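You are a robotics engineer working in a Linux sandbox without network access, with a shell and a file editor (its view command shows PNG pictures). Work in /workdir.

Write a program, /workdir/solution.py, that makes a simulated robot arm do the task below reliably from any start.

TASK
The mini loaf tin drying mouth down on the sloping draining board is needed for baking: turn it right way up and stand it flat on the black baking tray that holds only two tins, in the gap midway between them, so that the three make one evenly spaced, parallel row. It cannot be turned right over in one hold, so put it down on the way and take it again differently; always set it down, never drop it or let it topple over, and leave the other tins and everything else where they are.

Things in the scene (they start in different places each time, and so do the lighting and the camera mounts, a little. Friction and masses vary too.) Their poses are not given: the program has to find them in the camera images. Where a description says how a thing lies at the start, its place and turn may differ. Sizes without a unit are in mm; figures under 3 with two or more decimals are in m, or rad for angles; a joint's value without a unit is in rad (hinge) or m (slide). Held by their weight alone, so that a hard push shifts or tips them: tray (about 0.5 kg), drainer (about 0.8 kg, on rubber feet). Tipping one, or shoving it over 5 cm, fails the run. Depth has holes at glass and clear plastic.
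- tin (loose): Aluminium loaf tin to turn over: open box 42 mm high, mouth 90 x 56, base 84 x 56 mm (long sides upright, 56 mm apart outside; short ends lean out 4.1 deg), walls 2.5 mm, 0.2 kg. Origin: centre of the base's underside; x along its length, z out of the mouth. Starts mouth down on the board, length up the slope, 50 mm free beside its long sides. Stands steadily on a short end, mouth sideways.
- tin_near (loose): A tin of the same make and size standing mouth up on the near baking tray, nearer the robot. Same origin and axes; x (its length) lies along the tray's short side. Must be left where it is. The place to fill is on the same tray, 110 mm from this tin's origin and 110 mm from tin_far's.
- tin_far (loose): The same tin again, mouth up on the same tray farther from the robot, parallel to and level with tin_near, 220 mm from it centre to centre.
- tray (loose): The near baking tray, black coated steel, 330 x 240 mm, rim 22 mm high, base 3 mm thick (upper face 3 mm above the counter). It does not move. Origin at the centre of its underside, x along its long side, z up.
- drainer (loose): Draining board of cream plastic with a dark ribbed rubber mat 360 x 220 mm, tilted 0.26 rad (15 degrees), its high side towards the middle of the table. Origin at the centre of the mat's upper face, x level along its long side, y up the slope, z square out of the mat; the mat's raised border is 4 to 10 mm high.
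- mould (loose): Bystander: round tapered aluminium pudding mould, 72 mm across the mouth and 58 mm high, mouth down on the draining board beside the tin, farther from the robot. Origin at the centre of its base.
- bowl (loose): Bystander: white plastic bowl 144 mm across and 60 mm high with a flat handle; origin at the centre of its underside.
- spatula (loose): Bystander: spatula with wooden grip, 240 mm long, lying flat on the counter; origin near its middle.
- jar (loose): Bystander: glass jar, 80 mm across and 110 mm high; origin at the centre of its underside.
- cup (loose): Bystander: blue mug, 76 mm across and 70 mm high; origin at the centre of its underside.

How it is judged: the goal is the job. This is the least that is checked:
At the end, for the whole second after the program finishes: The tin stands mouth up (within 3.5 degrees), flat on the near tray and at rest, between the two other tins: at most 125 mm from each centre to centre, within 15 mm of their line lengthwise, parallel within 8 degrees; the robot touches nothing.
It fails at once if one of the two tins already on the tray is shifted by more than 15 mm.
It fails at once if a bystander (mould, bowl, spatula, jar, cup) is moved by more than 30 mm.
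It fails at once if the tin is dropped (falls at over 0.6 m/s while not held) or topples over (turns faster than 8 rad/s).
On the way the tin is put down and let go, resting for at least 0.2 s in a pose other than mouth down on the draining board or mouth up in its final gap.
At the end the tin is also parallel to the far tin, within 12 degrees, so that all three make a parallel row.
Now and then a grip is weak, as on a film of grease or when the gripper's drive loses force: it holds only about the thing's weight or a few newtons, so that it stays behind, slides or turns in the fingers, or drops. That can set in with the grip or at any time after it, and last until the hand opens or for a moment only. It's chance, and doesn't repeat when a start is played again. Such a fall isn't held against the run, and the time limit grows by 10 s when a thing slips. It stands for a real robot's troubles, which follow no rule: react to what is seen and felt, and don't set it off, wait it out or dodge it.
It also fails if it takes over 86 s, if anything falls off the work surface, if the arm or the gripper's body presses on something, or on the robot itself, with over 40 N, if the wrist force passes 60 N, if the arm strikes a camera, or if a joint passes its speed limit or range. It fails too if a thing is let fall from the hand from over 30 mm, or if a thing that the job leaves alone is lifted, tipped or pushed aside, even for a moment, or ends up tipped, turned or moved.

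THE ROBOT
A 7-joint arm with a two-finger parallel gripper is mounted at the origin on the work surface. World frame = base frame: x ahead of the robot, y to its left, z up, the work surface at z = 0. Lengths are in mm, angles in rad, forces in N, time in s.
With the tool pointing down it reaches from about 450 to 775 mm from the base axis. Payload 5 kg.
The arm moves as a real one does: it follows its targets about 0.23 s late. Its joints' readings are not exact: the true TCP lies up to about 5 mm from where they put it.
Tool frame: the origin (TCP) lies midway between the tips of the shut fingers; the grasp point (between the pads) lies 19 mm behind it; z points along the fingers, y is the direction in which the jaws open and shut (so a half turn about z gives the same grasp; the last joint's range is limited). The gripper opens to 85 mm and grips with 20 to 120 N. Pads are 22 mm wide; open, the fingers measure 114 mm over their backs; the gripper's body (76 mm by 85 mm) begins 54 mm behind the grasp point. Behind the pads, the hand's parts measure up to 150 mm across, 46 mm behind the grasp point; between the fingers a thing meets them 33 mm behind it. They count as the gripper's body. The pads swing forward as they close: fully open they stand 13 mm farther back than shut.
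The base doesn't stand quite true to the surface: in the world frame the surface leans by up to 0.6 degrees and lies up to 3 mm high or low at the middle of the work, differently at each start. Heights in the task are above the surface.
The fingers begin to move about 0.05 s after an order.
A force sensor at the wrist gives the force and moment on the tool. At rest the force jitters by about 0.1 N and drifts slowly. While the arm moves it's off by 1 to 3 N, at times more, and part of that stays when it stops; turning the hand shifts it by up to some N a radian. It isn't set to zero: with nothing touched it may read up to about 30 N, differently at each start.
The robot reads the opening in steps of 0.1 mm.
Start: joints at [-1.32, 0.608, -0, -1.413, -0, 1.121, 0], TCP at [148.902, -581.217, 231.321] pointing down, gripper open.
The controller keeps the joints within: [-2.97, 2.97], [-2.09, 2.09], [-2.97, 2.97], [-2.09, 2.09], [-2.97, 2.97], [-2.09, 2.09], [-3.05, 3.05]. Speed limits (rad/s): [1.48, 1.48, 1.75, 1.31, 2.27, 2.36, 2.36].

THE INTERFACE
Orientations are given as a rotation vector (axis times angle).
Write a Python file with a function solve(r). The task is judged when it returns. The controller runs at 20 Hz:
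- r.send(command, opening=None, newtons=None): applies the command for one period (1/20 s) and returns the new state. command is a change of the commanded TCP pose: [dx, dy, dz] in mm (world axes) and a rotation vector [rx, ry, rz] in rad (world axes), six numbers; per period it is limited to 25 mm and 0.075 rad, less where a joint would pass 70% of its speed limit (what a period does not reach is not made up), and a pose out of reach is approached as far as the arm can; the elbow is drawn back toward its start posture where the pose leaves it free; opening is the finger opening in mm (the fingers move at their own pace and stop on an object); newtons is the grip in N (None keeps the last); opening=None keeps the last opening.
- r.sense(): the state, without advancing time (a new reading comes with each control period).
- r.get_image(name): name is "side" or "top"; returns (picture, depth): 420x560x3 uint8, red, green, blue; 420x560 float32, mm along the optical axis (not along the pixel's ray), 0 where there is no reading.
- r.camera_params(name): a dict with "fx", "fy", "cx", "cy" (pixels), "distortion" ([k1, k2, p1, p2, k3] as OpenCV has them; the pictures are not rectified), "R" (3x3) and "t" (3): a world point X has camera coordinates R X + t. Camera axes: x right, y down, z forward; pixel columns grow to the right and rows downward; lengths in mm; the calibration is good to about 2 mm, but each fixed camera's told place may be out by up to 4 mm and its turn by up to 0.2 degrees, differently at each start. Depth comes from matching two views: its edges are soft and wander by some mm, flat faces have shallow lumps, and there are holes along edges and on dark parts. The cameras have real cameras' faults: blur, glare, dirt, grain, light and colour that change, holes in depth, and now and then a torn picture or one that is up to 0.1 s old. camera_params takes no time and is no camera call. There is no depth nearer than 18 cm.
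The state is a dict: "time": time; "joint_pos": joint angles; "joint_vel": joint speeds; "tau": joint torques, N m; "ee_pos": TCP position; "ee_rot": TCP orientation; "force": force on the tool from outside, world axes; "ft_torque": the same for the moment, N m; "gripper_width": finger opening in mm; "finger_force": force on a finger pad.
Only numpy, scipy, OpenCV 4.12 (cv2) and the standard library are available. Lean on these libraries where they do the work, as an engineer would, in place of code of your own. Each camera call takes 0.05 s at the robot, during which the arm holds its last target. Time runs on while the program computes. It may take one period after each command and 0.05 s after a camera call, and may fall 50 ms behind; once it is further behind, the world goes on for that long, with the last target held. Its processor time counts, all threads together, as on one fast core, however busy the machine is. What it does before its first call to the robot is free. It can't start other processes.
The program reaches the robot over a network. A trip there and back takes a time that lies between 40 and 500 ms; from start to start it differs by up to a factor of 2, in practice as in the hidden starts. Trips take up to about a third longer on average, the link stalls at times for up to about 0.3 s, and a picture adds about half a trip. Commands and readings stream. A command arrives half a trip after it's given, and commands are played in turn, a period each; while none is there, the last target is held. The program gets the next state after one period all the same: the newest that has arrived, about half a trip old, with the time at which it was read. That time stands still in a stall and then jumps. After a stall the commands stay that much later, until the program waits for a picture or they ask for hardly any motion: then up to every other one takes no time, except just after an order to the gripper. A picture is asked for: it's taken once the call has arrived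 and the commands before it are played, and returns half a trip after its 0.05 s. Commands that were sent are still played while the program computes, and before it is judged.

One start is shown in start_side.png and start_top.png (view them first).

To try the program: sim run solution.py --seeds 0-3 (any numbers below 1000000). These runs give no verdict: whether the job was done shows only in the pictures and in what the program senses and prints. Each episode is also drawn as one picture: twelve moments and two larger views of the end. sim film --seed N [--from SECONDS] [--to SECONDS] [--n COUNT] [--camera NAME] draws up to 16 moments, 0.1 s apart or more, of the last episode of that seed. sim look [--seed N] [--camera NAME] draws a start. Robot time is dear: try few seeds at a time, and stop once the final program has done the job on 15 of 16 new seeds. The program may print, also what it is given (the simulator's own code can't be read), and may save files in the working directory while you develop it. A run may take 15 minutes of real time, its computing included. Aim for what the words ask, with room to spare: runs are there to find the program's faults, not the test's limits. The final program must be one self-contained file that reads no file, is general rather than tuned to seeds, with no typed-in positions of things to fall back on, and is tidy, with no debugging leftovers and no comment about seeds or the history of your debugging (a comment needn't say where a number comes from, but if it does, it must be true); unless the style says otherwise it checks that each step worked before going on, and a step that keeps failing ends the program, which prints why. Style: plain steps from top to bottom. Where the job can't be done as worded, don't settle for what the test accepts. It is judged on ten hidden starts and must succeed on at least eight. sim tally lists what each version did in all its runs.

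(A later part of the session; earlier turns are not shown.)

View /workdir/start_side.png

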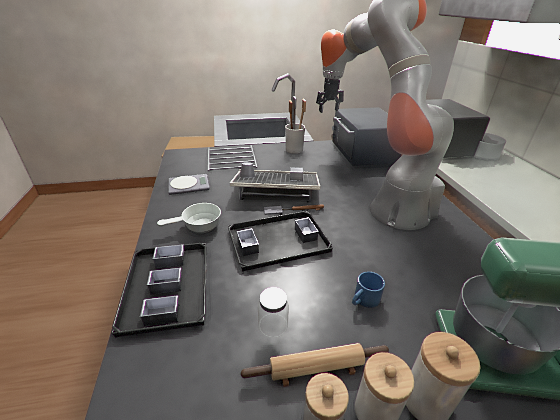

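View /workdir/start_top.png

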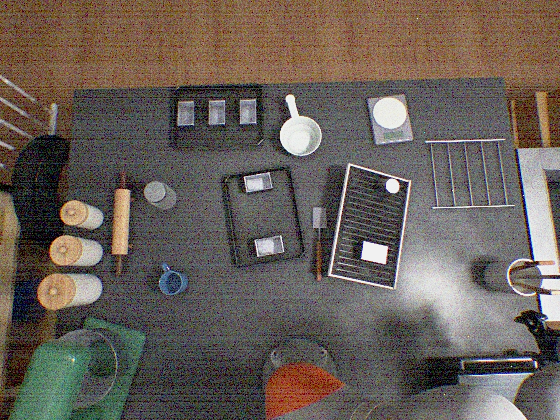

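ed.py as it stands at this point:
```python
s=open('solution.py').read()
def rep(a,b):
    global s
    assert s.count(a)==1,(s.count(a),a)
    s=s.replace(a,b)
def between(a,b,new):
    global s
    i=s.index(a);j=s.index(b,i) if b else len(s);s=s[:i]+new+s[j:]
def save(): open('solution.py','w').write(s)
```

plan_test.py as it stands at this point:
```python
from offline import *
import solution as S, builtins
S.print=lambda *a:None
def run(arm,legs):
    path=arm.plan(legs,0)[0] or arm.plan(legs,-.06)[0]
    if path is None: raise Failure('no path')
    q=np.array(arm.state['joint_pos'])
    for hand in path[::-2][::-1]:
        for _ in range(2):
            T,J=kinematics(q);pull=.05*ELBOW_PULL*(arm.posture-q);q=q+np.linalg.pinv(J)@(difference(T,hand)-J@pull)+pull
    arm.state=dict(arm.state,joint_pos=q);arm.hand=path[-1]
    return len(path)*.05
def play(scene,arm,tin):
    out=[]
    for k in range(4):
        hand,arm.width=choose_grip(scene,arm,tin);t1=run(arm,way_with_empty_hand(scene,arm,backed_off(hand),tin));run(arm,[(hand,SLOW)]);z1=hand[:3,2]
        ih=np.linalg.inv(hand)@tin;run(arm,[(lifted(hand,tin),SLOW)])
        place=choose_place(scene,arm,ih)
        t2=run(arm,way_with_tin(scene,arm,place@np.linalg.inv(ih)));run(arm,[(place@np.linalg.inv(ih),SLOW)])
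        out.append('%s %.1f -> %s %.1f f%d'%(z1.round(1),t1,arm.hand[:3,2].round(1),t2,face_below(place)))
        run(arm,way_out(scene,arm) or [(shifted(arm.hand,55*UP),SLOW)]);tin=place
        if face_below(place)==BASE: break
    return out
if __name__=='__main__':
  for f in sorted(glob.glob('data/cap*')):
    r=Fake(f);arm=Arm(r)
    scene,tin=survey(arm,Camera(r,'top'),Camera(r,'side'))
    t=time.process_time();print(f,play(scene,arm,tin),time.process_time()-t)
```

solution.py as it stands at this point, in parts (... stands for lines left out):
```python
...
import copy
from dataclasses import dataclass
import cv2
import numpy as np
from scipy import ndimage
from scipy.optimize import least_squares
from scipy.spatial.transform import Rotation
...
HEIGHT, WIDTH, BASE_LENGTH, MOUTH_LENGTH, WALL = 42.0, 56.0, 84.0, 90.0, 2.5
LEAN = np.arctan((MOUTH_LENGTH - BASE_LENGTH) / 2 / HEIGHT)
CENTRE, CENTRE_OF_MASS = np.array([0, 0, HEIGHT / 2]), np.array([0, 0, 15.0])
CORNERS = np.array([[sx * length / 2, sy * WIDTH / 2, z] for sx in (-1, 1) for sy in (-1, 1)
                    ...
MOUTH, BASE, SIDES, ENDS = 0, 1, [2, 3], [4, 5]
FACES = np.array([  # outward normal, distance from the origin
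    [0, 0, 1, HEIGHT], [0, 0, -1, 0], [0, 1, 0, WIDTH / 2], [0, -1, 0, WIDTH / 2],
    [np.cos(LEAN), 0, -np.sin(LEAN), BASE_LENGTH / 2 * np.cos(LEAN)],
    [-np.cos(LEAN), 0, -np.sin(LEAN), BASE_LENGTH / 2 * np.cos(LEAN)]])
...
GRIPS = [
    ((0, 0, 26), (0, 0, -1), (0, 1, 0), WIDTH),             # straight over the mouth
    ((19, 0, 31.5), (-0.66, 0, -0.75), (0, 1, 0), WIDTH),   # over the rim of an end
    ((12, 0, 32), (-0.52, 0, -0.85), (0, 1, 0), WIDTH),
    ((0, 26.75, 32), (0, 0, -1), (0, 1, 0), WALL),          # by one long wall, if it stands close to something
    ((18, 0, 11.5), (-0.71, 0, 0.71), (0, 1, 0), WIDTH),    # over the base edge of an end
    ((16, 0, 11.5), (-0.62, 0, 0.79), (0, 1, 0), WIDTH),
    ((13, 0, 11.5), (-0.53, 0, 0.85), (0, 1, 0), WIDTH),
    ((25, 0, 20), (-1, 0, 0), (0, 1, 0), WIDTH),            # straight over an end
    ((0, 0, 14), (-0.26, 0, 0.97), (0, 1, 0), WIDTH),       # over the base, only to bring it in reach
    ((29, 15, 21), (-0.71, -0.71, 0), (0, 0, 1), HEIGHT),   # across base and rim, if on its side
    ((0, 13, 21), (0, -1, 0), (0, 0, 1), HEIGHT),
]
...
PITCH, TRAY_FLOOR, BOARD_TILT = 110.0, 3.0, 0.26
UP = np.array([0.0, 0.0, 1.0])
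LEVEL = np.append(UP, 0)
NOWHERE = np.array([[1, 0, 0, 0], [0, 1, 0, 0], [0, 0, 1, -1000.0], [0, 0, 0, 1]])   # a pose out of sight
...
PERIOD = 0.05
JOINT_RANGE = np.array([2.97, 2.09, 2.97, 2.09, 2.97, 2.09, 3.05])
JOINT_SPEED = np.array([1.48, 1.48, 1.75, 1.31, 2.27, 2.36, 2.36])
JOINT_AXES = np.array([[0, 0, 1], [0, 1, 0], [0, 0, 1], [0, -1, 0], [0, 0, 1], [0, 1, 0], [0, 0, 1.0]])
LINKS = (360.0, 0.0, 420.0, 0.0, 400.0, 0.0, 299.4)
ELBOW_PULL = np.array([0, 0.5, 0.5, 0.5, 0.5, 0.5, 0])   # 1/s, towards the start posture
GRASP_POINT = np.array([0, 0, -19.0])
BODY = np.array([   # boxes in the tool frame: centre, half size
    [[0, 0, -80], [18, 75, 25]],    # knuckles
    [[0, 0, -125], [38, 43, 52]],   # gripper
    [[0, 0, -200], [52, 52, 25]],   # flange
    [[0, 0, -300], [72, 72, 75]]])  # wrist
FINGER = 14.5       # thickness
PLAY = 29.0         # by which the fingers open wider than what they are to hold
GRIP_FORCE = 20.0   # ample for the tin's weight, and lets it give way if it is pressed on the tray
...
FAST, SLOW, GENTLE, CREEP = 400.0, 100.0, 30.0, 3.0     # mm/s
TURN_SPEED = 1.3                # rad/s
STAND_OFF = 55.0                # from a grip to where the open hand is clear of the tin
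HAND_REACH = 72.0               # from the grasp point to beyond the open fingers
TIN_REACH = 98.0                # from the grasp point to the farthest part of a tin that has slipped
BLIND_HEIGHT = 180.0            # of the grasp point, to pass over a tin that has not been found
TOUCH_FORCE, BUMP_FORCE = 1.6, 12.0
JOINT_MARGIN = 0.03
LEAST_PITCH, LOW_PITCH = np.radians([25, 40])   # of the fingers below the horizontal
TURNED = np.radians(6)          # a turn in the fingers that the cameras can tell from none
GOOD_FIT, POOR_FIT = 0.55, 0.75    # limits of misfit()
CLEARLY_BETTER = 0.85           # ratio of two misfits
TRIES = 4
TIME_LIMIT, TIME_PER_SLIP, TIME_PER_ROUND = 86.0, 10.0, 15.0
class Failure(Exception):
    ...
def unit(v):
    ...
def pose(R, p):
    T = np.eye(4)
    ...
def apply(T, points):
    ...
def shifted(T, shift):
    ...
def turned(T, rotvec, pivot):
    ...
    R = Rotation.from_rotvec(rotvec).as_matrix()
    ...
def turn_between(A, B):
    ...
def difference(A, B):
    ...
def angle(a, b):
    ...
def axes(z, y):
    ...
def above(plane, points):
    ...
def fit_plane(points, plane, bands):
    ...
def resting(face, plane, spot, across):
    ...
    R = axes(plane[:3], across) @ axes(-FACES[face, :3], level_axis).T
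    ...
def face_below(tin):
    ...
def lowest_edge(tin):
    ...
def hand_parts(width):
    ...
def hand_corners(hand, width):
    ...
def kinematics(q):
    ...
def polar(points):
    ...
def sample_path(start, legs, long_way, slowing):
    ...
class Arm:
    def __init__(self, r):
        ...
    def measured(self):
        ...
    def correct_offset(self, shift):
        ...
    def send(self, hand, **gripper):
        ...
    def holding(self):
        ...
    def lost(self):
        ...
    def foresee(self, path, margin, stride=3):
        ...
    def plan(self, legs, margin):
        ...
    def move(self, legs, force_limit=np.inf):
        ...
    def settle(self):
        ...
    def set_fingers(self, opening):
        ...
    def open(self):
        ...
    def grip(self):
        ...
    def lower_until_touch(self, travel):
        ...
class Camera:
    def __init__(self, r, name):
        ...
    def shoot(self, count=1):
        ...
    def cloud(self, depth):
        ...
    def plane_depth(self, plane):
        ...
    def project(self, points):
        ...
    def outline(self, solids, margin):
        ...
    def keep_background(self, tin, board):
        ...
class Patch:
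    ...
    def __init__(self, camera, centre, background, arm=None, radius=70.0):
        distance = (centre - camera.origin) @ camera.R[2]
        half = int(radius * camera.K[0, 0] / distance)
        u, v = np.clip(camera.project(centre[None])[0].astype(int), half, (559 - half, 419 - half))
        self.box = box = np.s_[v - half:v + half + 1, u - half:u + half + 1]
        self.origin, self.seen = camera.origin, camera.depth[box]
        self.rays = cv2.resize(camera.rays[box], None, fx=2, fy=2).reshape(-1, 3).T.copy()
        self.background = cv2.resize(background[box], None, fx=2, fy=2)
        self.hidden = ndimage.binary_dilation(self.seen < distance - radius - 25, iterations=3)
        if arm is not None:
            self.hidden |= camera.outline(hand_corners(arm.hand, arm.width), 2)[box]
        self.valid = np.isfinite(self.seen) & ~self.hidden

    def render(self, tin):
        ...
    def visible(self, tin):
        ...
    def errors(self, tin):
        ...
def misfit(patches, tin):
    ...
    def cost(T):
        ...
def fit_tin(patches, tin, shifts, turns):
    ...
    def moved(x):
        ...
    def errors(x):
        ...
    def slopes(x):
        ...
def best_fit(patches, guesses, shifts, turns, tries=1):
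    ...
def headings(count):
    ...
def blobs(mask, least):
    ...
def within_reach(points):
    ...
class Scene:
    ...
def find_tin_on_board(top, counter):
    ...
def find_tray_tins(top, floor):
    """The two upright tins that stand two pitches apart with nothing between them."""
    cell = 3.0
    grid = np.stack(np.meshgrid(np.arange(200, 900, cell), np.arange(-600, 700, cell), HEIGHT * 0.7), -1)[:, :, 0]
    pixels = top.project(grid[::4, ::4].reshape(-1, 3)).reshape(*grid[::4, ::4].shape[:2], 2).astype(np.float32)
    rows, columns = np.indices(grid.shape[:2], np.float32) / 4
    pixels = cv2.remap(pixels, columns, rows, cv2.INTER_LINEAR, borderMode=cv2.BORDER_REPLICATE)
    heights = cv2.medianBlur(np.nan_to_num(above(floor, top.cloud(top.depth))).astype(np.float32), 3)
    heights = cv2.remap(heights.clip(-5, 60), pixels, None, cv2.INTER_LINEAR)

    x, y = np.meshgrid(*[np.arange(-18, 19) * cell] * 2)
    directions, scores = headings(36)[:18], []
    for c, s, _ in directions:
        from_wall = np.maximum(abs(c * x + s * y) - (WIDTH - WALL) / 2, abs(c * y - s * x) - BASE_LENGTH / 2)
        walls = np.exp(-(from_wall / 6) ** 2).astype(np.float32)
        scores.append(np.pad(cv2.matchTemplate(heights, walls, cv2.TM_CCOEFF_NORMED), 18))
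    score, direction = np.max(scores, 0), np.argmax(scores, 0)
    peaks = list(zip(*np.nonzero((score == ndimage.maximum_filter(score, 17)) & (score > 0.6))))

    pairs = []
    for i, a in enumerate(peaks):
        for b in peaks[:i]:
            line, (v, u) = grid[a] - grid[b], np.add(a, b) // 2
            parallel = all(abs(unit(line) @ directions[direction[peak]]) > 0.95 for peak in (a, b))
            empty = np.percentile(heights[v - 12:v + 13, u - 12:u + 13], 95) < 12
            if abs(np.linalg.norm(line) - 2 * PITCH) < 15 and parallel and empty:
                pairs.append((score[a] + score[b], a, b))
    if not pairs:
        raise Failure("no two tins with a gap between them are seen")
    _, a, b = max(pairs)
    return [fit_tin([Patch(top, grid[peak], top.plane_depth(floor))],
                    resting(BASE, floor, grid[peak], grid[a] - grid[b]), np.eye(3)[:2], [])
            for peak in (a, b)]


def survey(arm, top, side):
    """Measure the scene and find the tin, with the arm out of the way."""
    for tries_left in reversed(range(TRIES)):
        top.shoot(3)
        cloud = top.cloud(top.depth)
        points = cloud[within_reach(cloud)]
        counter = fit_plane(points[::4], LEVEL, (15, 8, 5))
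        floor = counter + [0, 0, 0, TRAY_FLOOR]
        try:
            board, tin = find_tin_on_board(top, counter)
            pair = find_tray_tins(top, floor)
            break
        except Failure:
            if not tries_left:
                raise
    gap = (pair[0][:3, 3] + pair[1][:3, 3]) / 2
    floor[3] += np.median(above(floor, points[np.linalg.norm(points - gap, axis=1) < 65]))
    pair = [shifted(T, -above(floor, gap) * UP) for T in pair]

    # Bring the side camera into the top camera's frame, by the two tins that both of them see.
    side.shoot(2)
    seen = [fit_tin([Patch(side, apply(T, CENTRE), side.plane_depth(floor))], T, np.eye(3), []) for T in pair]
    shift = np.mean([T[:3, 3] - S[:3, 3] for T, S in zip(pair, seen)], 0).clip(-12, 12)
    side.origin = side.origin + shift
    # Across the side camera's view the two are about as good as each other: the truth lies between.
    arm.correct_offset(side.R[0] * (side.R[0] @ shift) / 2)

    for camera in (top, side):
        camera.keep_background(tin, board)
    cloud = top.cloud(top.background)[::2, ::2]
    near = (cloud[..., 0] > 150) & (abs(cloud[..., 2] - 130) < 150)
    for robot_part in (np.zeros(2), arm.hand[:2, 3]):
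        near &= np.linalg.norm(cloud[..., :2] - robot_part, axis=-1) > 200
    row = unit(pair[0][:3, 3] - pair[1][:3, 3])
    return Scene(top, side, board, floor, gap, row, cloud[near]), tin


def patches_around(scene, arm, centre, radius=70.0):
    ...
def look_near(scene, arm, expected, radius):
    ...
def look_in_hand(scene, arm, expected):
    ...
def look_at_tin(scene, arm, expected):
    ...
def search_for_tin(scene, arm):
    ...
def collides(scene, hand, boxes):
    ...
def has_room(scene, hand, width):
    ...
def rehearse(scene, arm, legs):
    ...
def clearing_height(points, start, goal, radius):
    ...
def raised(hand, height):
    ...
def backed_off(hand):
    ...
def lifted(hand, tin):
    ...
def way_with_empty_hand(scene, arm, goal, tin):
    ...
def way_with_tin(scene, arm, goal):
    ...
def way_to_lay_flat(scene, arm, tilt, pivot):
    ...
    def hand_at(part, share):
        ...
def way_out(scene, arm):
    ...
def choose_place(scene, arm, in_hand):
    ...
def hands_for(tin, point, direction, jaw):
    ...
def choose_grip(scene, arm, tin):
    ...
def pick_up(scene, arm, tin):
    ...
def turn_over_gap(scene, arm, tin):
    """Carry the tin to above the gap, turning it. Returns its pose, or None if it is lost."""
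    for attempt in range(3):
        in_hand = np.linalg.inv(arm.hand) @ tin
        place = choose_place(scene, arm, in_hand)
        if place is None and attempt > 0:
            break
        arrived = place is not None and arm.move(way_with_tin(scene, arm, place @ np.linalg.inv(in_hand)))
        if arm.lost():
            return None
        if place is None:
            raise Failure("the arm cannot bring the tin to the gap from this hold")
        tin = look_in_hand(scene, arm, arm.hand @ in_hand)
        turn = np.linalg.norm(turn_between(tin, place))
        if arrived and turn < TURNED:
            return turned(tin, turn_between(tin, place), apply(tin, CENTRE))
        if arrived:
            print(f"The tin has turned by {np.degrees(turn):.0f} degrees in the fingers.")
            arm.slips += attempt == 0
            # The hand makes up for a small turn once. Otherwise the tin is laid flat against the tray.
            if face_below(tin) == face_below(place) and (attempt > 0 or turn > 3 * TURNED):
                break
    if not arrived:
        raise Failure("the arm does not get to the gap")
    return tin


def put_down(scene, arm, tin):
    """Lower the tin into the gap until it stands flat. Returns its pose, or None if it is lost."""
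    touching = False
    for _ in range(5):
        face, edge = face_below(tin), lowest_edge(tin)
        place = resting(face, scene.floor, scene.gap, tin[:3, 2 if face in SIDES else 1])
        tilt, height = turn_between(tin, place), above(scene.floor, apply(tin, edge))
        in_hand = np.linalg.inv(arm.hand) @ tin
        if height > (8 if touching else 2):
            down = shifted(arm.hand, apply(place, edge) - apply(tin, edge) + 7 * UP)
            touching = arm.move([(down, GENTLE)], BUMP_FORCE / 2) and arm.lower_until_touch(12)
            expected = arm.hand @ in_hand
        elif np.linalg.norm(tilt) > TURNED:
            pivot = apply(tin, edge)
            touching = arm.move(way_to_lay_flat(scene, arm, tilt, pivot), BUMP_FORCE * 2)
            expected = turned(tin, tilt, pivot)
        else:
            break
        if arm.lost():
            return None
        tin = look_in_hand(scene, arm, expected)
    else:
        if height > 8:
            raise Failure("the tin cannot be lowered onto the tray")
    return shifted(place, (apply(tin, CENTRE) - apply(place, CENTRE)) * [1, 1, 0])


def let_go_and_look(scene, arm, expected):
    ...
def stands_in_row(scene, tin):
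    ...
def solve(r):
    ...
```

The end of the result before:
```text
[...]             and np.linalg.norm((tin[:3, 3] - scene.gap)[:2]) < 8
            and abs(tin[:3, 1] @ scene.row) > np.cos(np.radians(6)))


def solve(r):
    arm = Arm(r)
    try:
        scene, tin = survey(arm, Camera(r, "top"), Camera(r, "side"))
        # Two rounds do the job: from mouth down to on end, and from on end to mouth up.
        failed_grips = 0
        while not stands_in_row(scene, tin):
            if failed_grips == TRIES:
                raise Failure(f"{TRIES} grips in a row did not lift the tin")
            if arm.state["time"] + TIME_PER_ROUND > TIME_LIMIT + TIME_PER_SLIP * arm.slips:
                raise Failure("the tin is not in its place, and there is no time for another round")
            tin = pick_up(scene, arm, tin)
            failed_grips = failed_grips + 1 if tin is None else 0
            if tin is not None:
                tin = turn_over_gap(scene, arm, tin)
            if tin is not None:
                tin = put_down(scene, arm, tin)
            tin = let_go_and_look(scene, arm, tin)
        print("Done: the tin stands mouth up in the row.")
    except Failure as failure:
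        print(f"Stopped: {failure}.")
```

```bash
cd /workdir; cat > edit9.py <<'E'
from ed import *
between('''        if place is None and attempt > 0:''','        tin = look_in_hand(scene, arm, arm.hand @ in_hand)','''        if place is None:
            if attempt == 0:
                raise Failure("the arm cannot bring the tin to the gap from this hold")
            break
        arrived = arm.move(way_with_tin(scene, arm, place @ np.linalg.inv(in_hand)))
        if arm.lost():
            return None
''')
rep('self.box = box = ','box = ')
rep('''            pair = find_tray_tins(top, floor)
            break''','''            pair = find_tray_tins(top, floor)
            break''')
rep('''    cell = 3.0
''','''    # A map of heights, square to the counter.
    cell = 3.0
''')
rep('''    x, y = np.meshgrid(*[''','''    # Match it with a tin's four walls at every heading.
    x, y = np.meshgrid(*[''')
rep('''        if height > (8 if touching else 2):
''','''        if height > (8 if touching else 2):     # what is felt counts for more than what is seen
''')
save()
E
python edit9.py; python -c "import solution"; time sim run solution.py --seeds 100-107
```

```text
seed 100: ran (49.09 s, 1.43 s of it while the program computed)
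  peaks (forces smoothed over 0.04 s; joint_speed as a share of its limit): {'wrist_N': 13.91, 'joint_speed': 0.62}
  printed:
    The tin has turned by 7 degrees in the fingers.
    Done: the tin stands mouth up in the row.
seed 101: ran (46.75 s, 1.2 s of it while the program computed)
  peaks (forces smoothed over 0.04 s; joint_speed as a share of its limit): {'wrist_N': 14.91, 'joint_speed': 0.62}
  printed:
    Done: the tin stands mouth up in the row.
seed 102: ran (43.93 s, 1.06 s of it while the program computed)
  peaks (forces smoothed over 0.04 s; joint_speed as a share of its limit): {'wrist_N': 15.68, 'joint_speed': 0.62}
  printed:
    Done: the tin stands mouth up in the row.
seed 103: ran (64.93 s, 1.87 s of it while the program computed)
  peaks (forces smoothed over 0.04 s; joint_speed as a share of its limit): {'wrist_N': 26.34, 'joint_speed': 0.61}
  printed:
    Done: the tin stands mouth up in the row.
seed 104: ran (53.49 s, 1.37 s of it while the program computed)
  peaks (forces smoothed over 0.04 s; joint_speed as a share of its limit): {'wrist_N': 9.86, 'joint_speed': 0.61}
  printed:
    The tin is not in the fingers.
    Done: the tin stands mouth up in the row.
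seed 105: ran (48.78 s, 1.29 s of it while the program computed)
  peaks (forces smoothed over 0.04 s; joint_speed as a share of its limit): {'wrist_N': 10.85, 'joint_speed': 0.62}
  printed:
    Done: the tin stands mouth up in the row.
seed 106: ran (47.76 s, 1.16 s of it while the program computed)
  peaks (forces smoothed over 0.04 s; joint_speed as a share of its limit): {'wrist_N': 8.26, 'joint_speed': 0.61}
  printed:
    Done: the tin stands mouth up in the row.
seed 107: ran (44.43 s, 1.02 s of it while the program computed)
  peaks (forces smoothed over 0.04 s; joint_speed as a share of its limit): {'wrist_N': 9.24, 'joint_speed': 0.64}
  printed:
    Done: the tin stands mouth up in the row.
seed 100 drawn, picture: /workdir/pics/film_43_100.png
seed 101 drawn, picture: /workdir/pics/film_43_101.png
seed 102 drawn, picture: /workdir/pics/film_43_102.png
seed 103 drawn, picture: /workdir/pics/film_43_103.png
seed 104 drawn, picture: /workdir/pics/film_43_104.png
seed 105 drawn, picture: /workdir/pics/film_43_105.png
seed 106 drawn, picture: /workdir/pics/film_43_106.png
seed 107 drawn, picture: /workdir/pics/film_43_107.png
8 run

real	5m33.901s
user	0m0.046s
sys	0m0.001s
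```

View /workdir/pics/film_43_103.png

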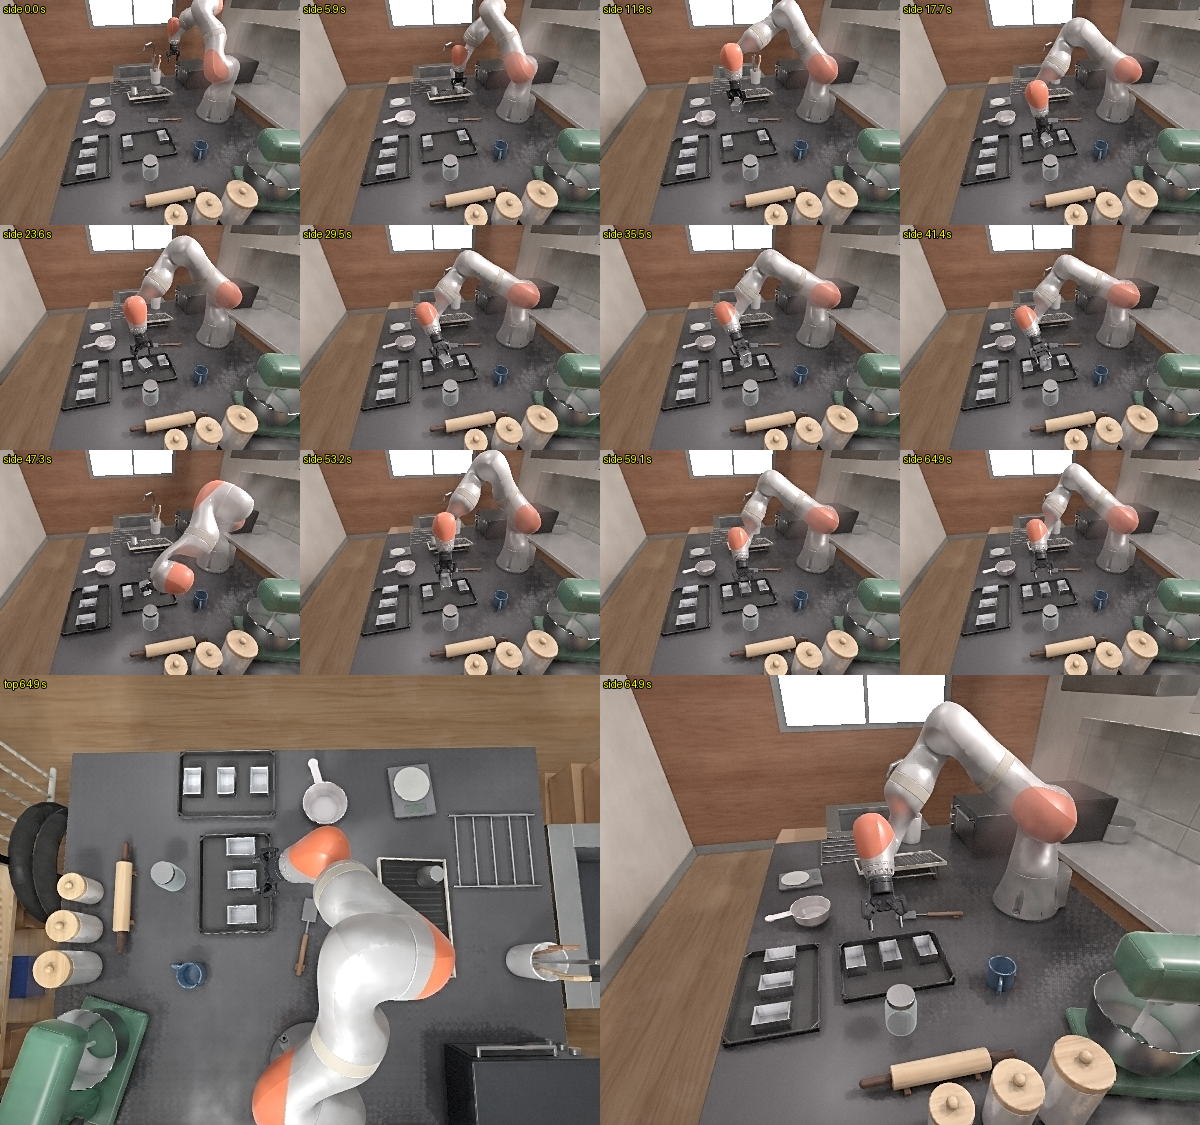

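```bash
cd /workdir; sim run solution.py --seeds 108-115 | grep -v drawn; python - <<'E'
import cv2,glob,numpy as np
t=[]
for s in range(100,116):
    f=sorted(glob.glob('pics/film_*_%d.png'%s))[-1];im=cv2.imread(f)
    c=cv2.resize(im[800:1020,130:480],None,fx=1.4,fy=1.4,interpolation=cv2.INTER_CUBIC)
    cv2.putText(c,str(s),(5,20),0,.7,(0,255,255),2);t.append(c)
cv2.imwrite('a.png',np.vstack([np.hstack(t[i:i+4]) for i in range(0,16,4)]))
E
```

View /workdir/a.png

```text
seed 108: ran (43.38 s, 0.92 s of it while the program computed)
  peaks (forces smoothed over 0.04 s; joint_speed as a share of its limit): {'wrist_N': 9.07, 'joint_speed': 0.64}
  printed:
    Done: the tin stands mouth up in the row.
seed 109: ran (49.18 s, 1.21 s of it while the program computed)
  peaks (forces smoothed over 0.04 s; joint_speed as a share of its limit): {'wrist_N': 26.6, 'joint_speed': 0.61}
  printed:
    Done: the tin stands mouth up in the row.
seed 110: ran (45.41 s, 1.1 s of it while the program computed)
  peaks (forces smoothed over 0.04 s; joint_speed as a share of its limit): {'wrist_N': 9.82, 'joint_speed': 0.6}
  printed:
    Done: the tin stands mouth up in the row.
seed 111: ran (43.87 s, 0.99 s of it while the program computed)
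  peaks (forces smoothed over 0.04 s; joint_speed as a share of its limit): {'wrist_N': 8.72, 'joint_speed': 0.62}
  printed:
    Done: the tin stands mouth up in the row.
seed 112: ran (46.9 s, 1.27 s of it while the program computed)
  peaks (forces smoothed over 0.04 s; joint_speed as a share of its limit): {'wrist_N': 14.05, 'joint_speed': 0.62}
  printed:
    Done: the tin stands mouth up in the row.
seed 113: ran (44.31 s, 0.99 s of it while the program computed)
  peaks (forces smoothed over 0.04 s; joint_speed as a share of its limit): {'wrist_N': 9.01, 'joint_speed': 0.62}
  printed:
    Done: the tin stands mouth up in the row.
seed 114: ran (43.68 s, 1.07 s of it while the program computed)
  peaks (forces smoothed over 0.04 s; joint_speed as a share of its limit): {'wrist_N': 6.84, 'joint_speed': 0.61}
  printed:
    Done: the tin stands mouth up in the row.
seed 115: ran (43.68 s, 1.21 s of it while the program computed)
  peaks (forces smoothed over 0.04 s; joint_speed as a share of its limit): {'wrist_N': 10.96, 'joint_speed': 0.63}
  printed:
    Done: the tin stands mouth up in the row.
8 run
```

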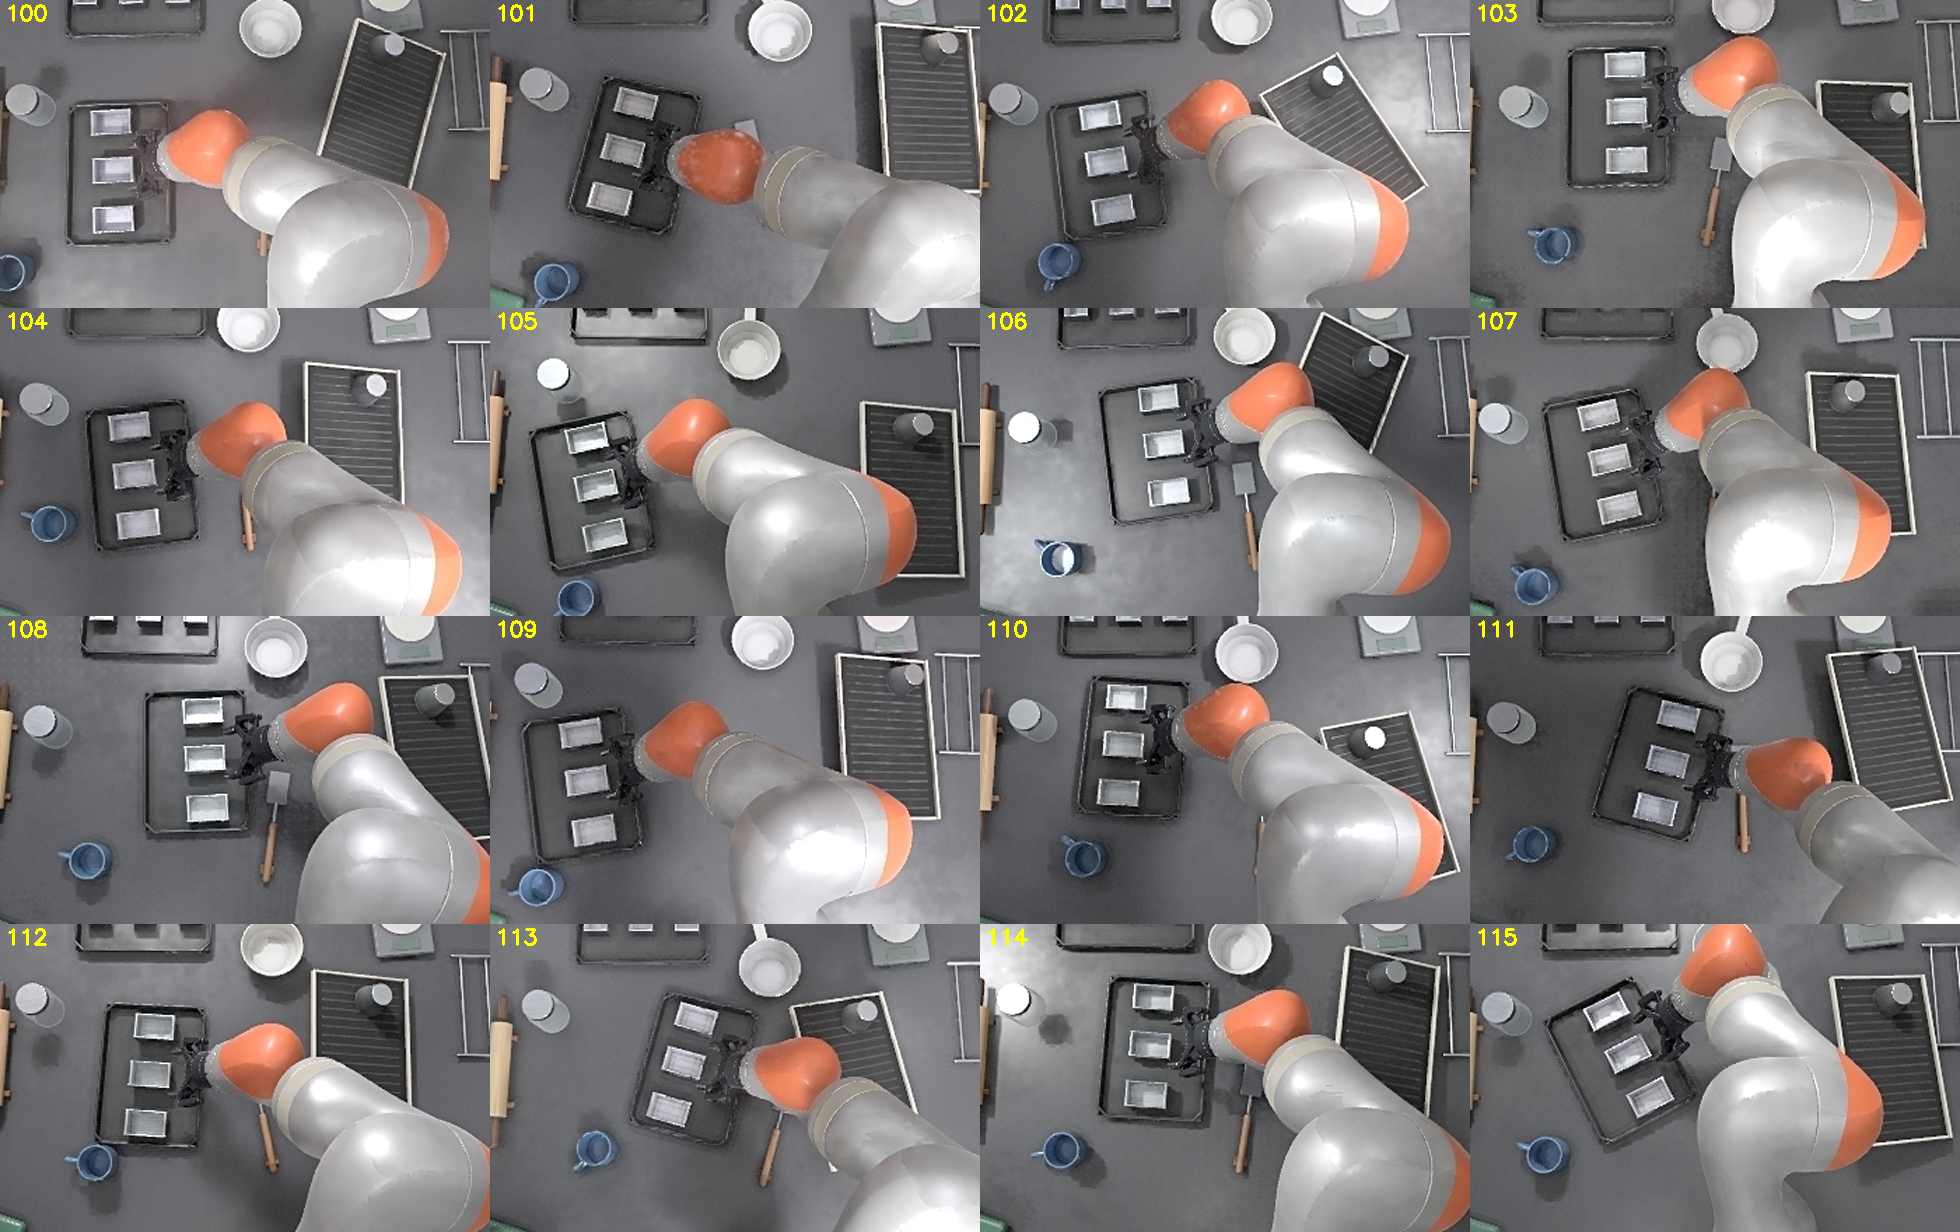

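```bash
cd /workdir; sim tally; python - <<'E'
import cv2,glob,numpy as np
t=[]
for s in range(100,116):
    im=cv2.imread(sorted(glob.glob('pics/film_*_%d.png'%s))[-1])
    a,b=[cv2.cvtColor(x,cv2.COLOR_BGR2GRAY) for x in (im[:225,:300],im[450:675,900:1200])]
    c=cv2.resize(np.dstack([b,b,a])[70:195,55:235],None,fx=2.7,fy=2.7,interpolation=cv2.INTER_CUBIC)
    cv2.putText(c,str(s),(5,20),0,.7,(0,255,255),2);t.append(c)
cv2.imwrite('a.png',np.vstack([np.hstack(t[i:i+4]) for i in range(0,16,4)]))
E
grep -n -i -e dbg -e seed -e 'open(.*[\"'"'"']' solution.py; wc -l solution.py
```

View /workdir/a.png

View /workdir/pics/film_43_104.png

```text
version 1, cap.py: 6 runs, on seeds 0-5; peak wrist force 0 N, highest fall 0 mm, largest shift of a thing to be left alone 0 mm
version 2, logged.py: 1 runs, on seeds 0; peak wrist force 31 N, highest fall 1 mm, largest shift of a thing to be left alone 0 mm
version 3, logged.py: 2 runs, on seeds 0-1; peak wrist force 61 N, highest fall 8 mm, largest shift of a thing to be left alone 0 mm
version 4, logged.py: 10 runs, on seeds 1-10; peak wrist force 29 N, highest fall 0 mm, largest shift of a thing to be left alone 0 mm
version 5, logged.py: 6 runs, on seeds 9-14; peak wrist force 20 N, highest fall 0 mm, largest shift of a thing to be left alone 0 mm
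version 6, logged.py: 4 runs, on seeds 9-12; peak wrist force 27 N, highest fall 38 mm, largest shift of a thing to be left alone 20 mm
version 7, logged.py: 3 runs, on seeds 12-14; peak wrist force 46 N, highest fall 0 mm, largest shift of a thing to be left alone 0 mm
version 8, logged.py: 3 runs, on seeds 12-14; peak wrist force 31 N, highest fall 22 mm, largest shift of a thing to be left alone 0 mm
version 9, solution.py as it stands: 16 runs, on seeds 100-115; peak wrist force 27 N, highest fall 0 mm, largest shift of a thing to be left alone 0 mm
922 solution.py
```

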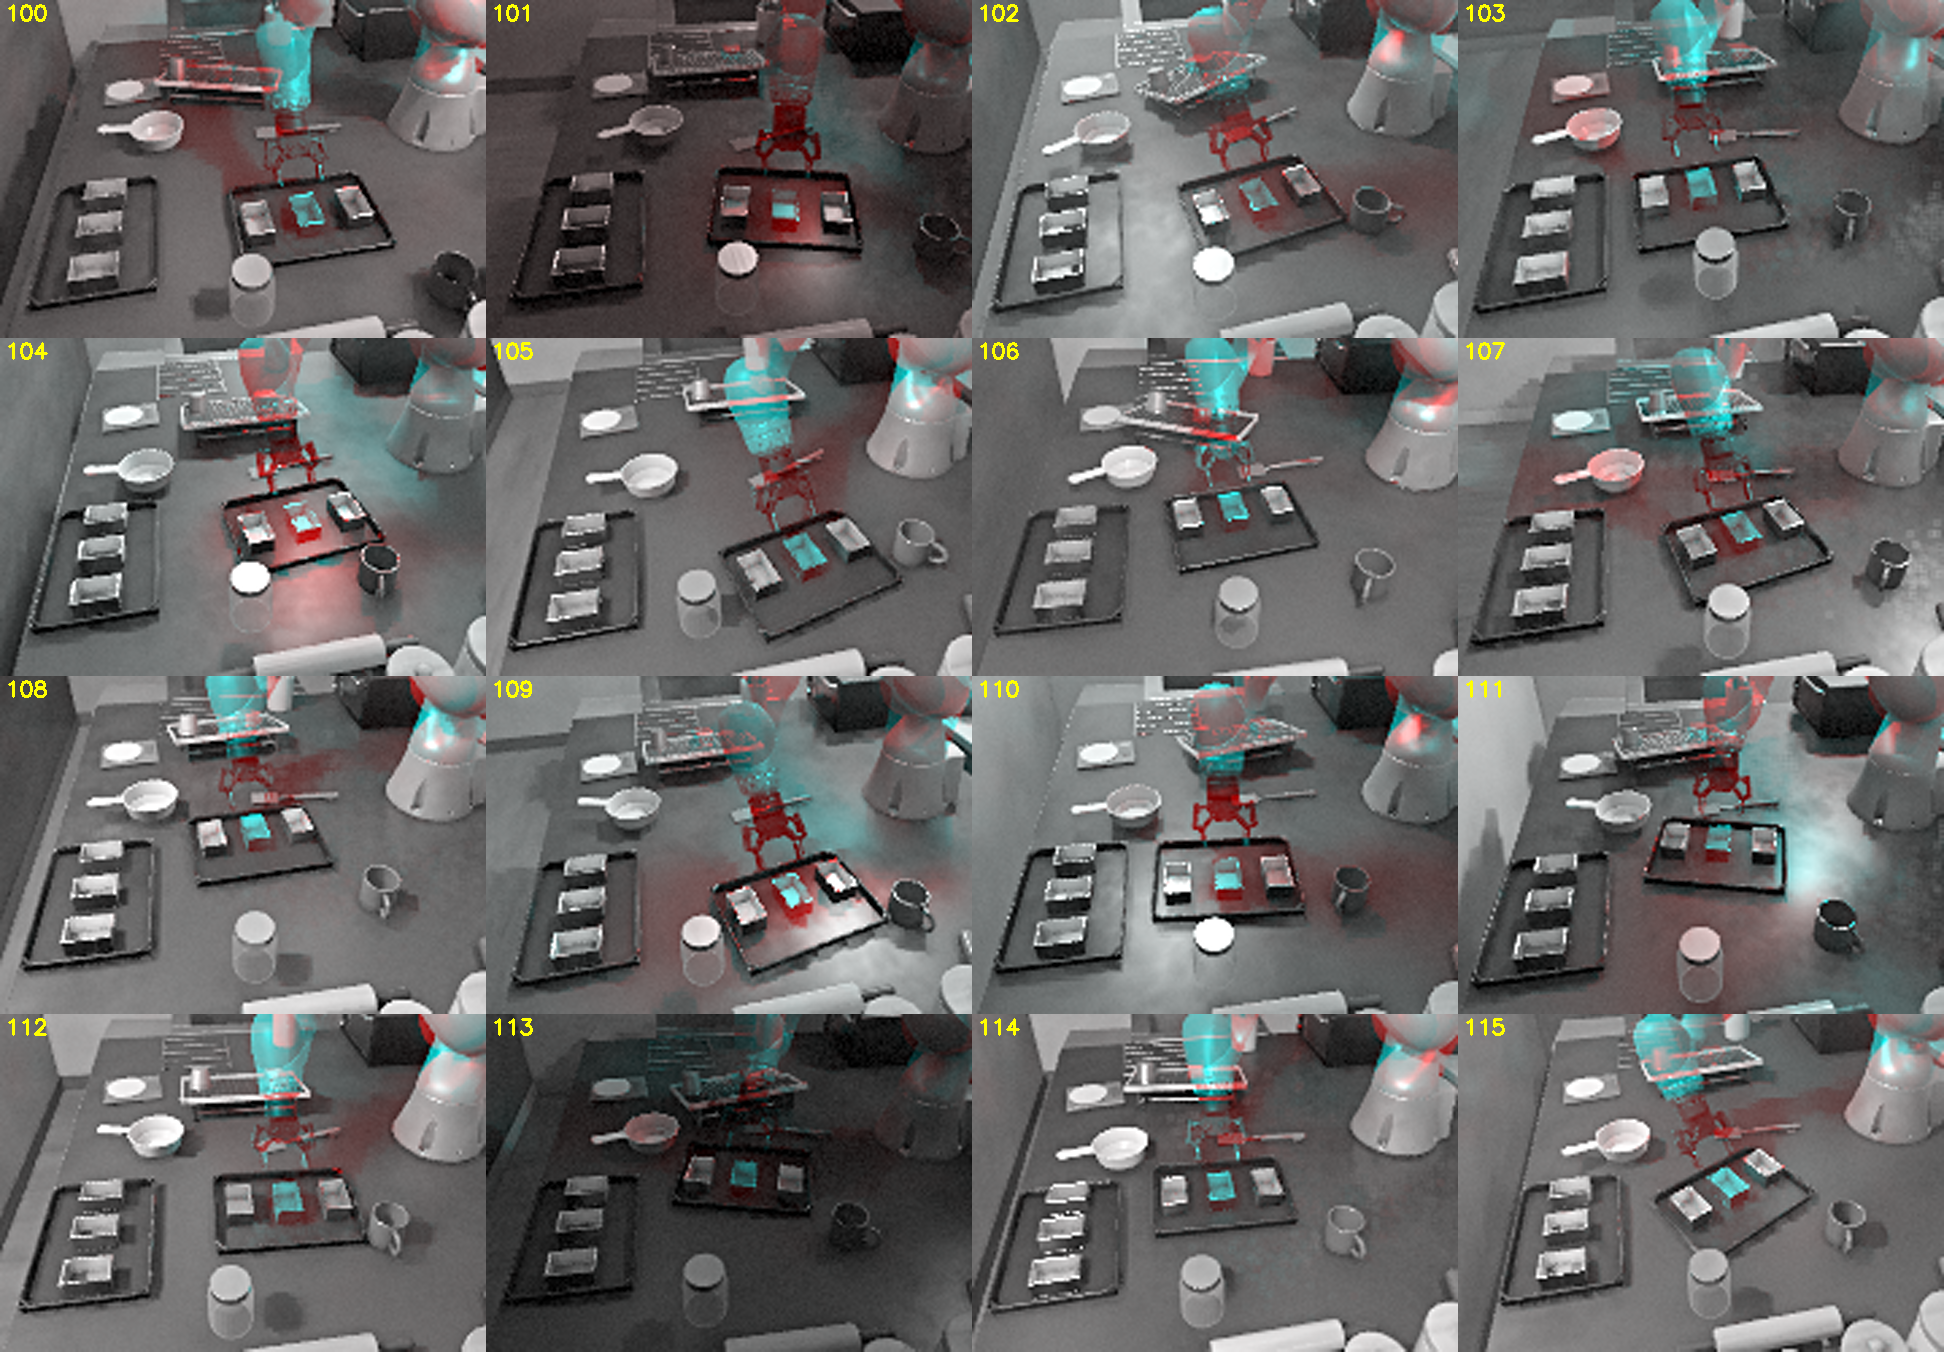

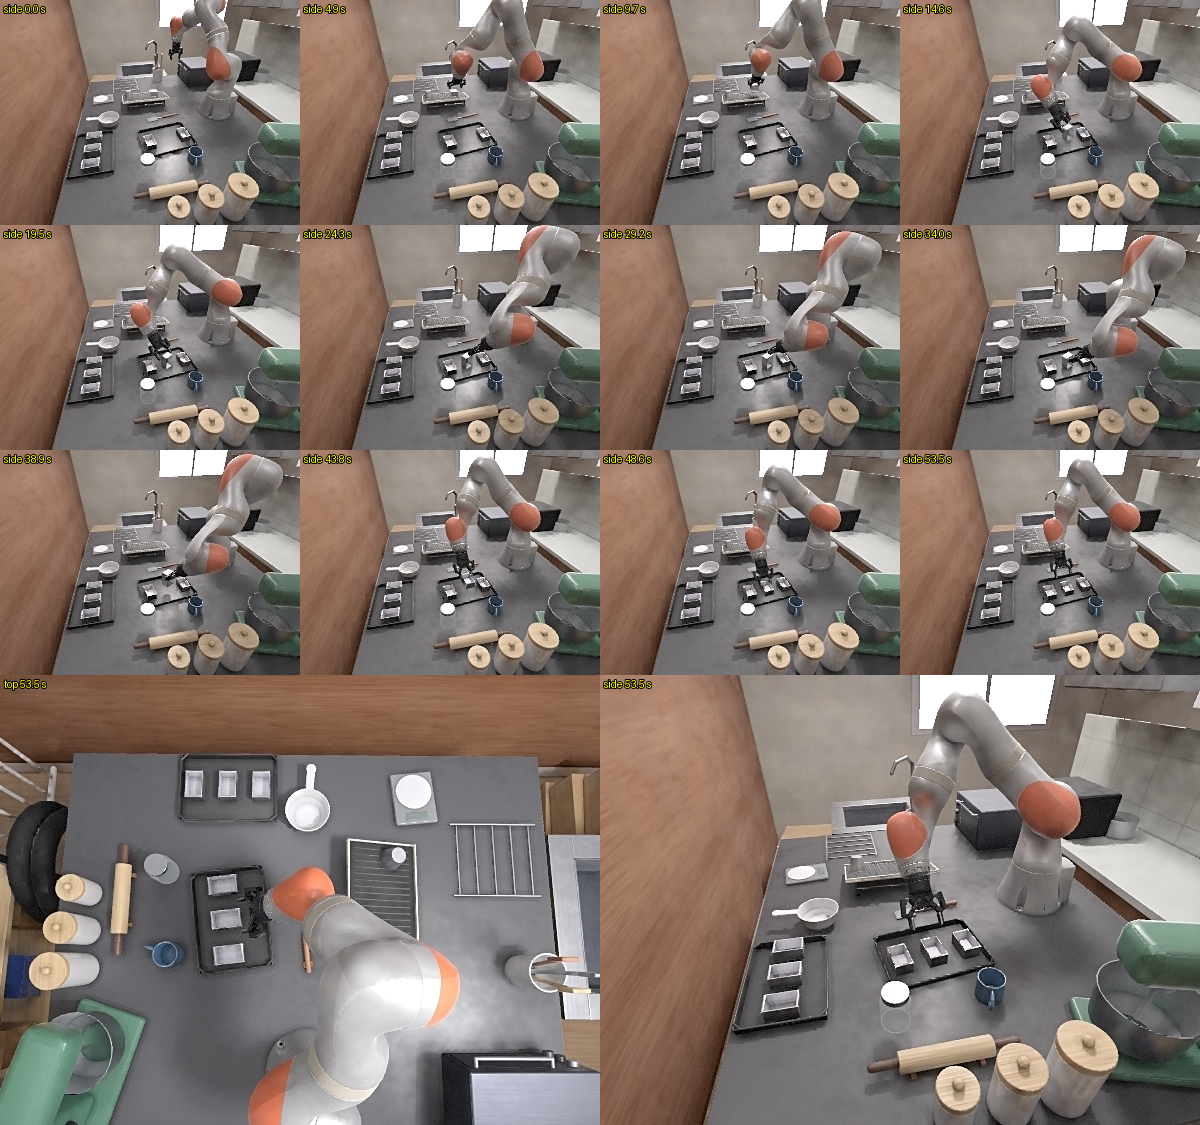

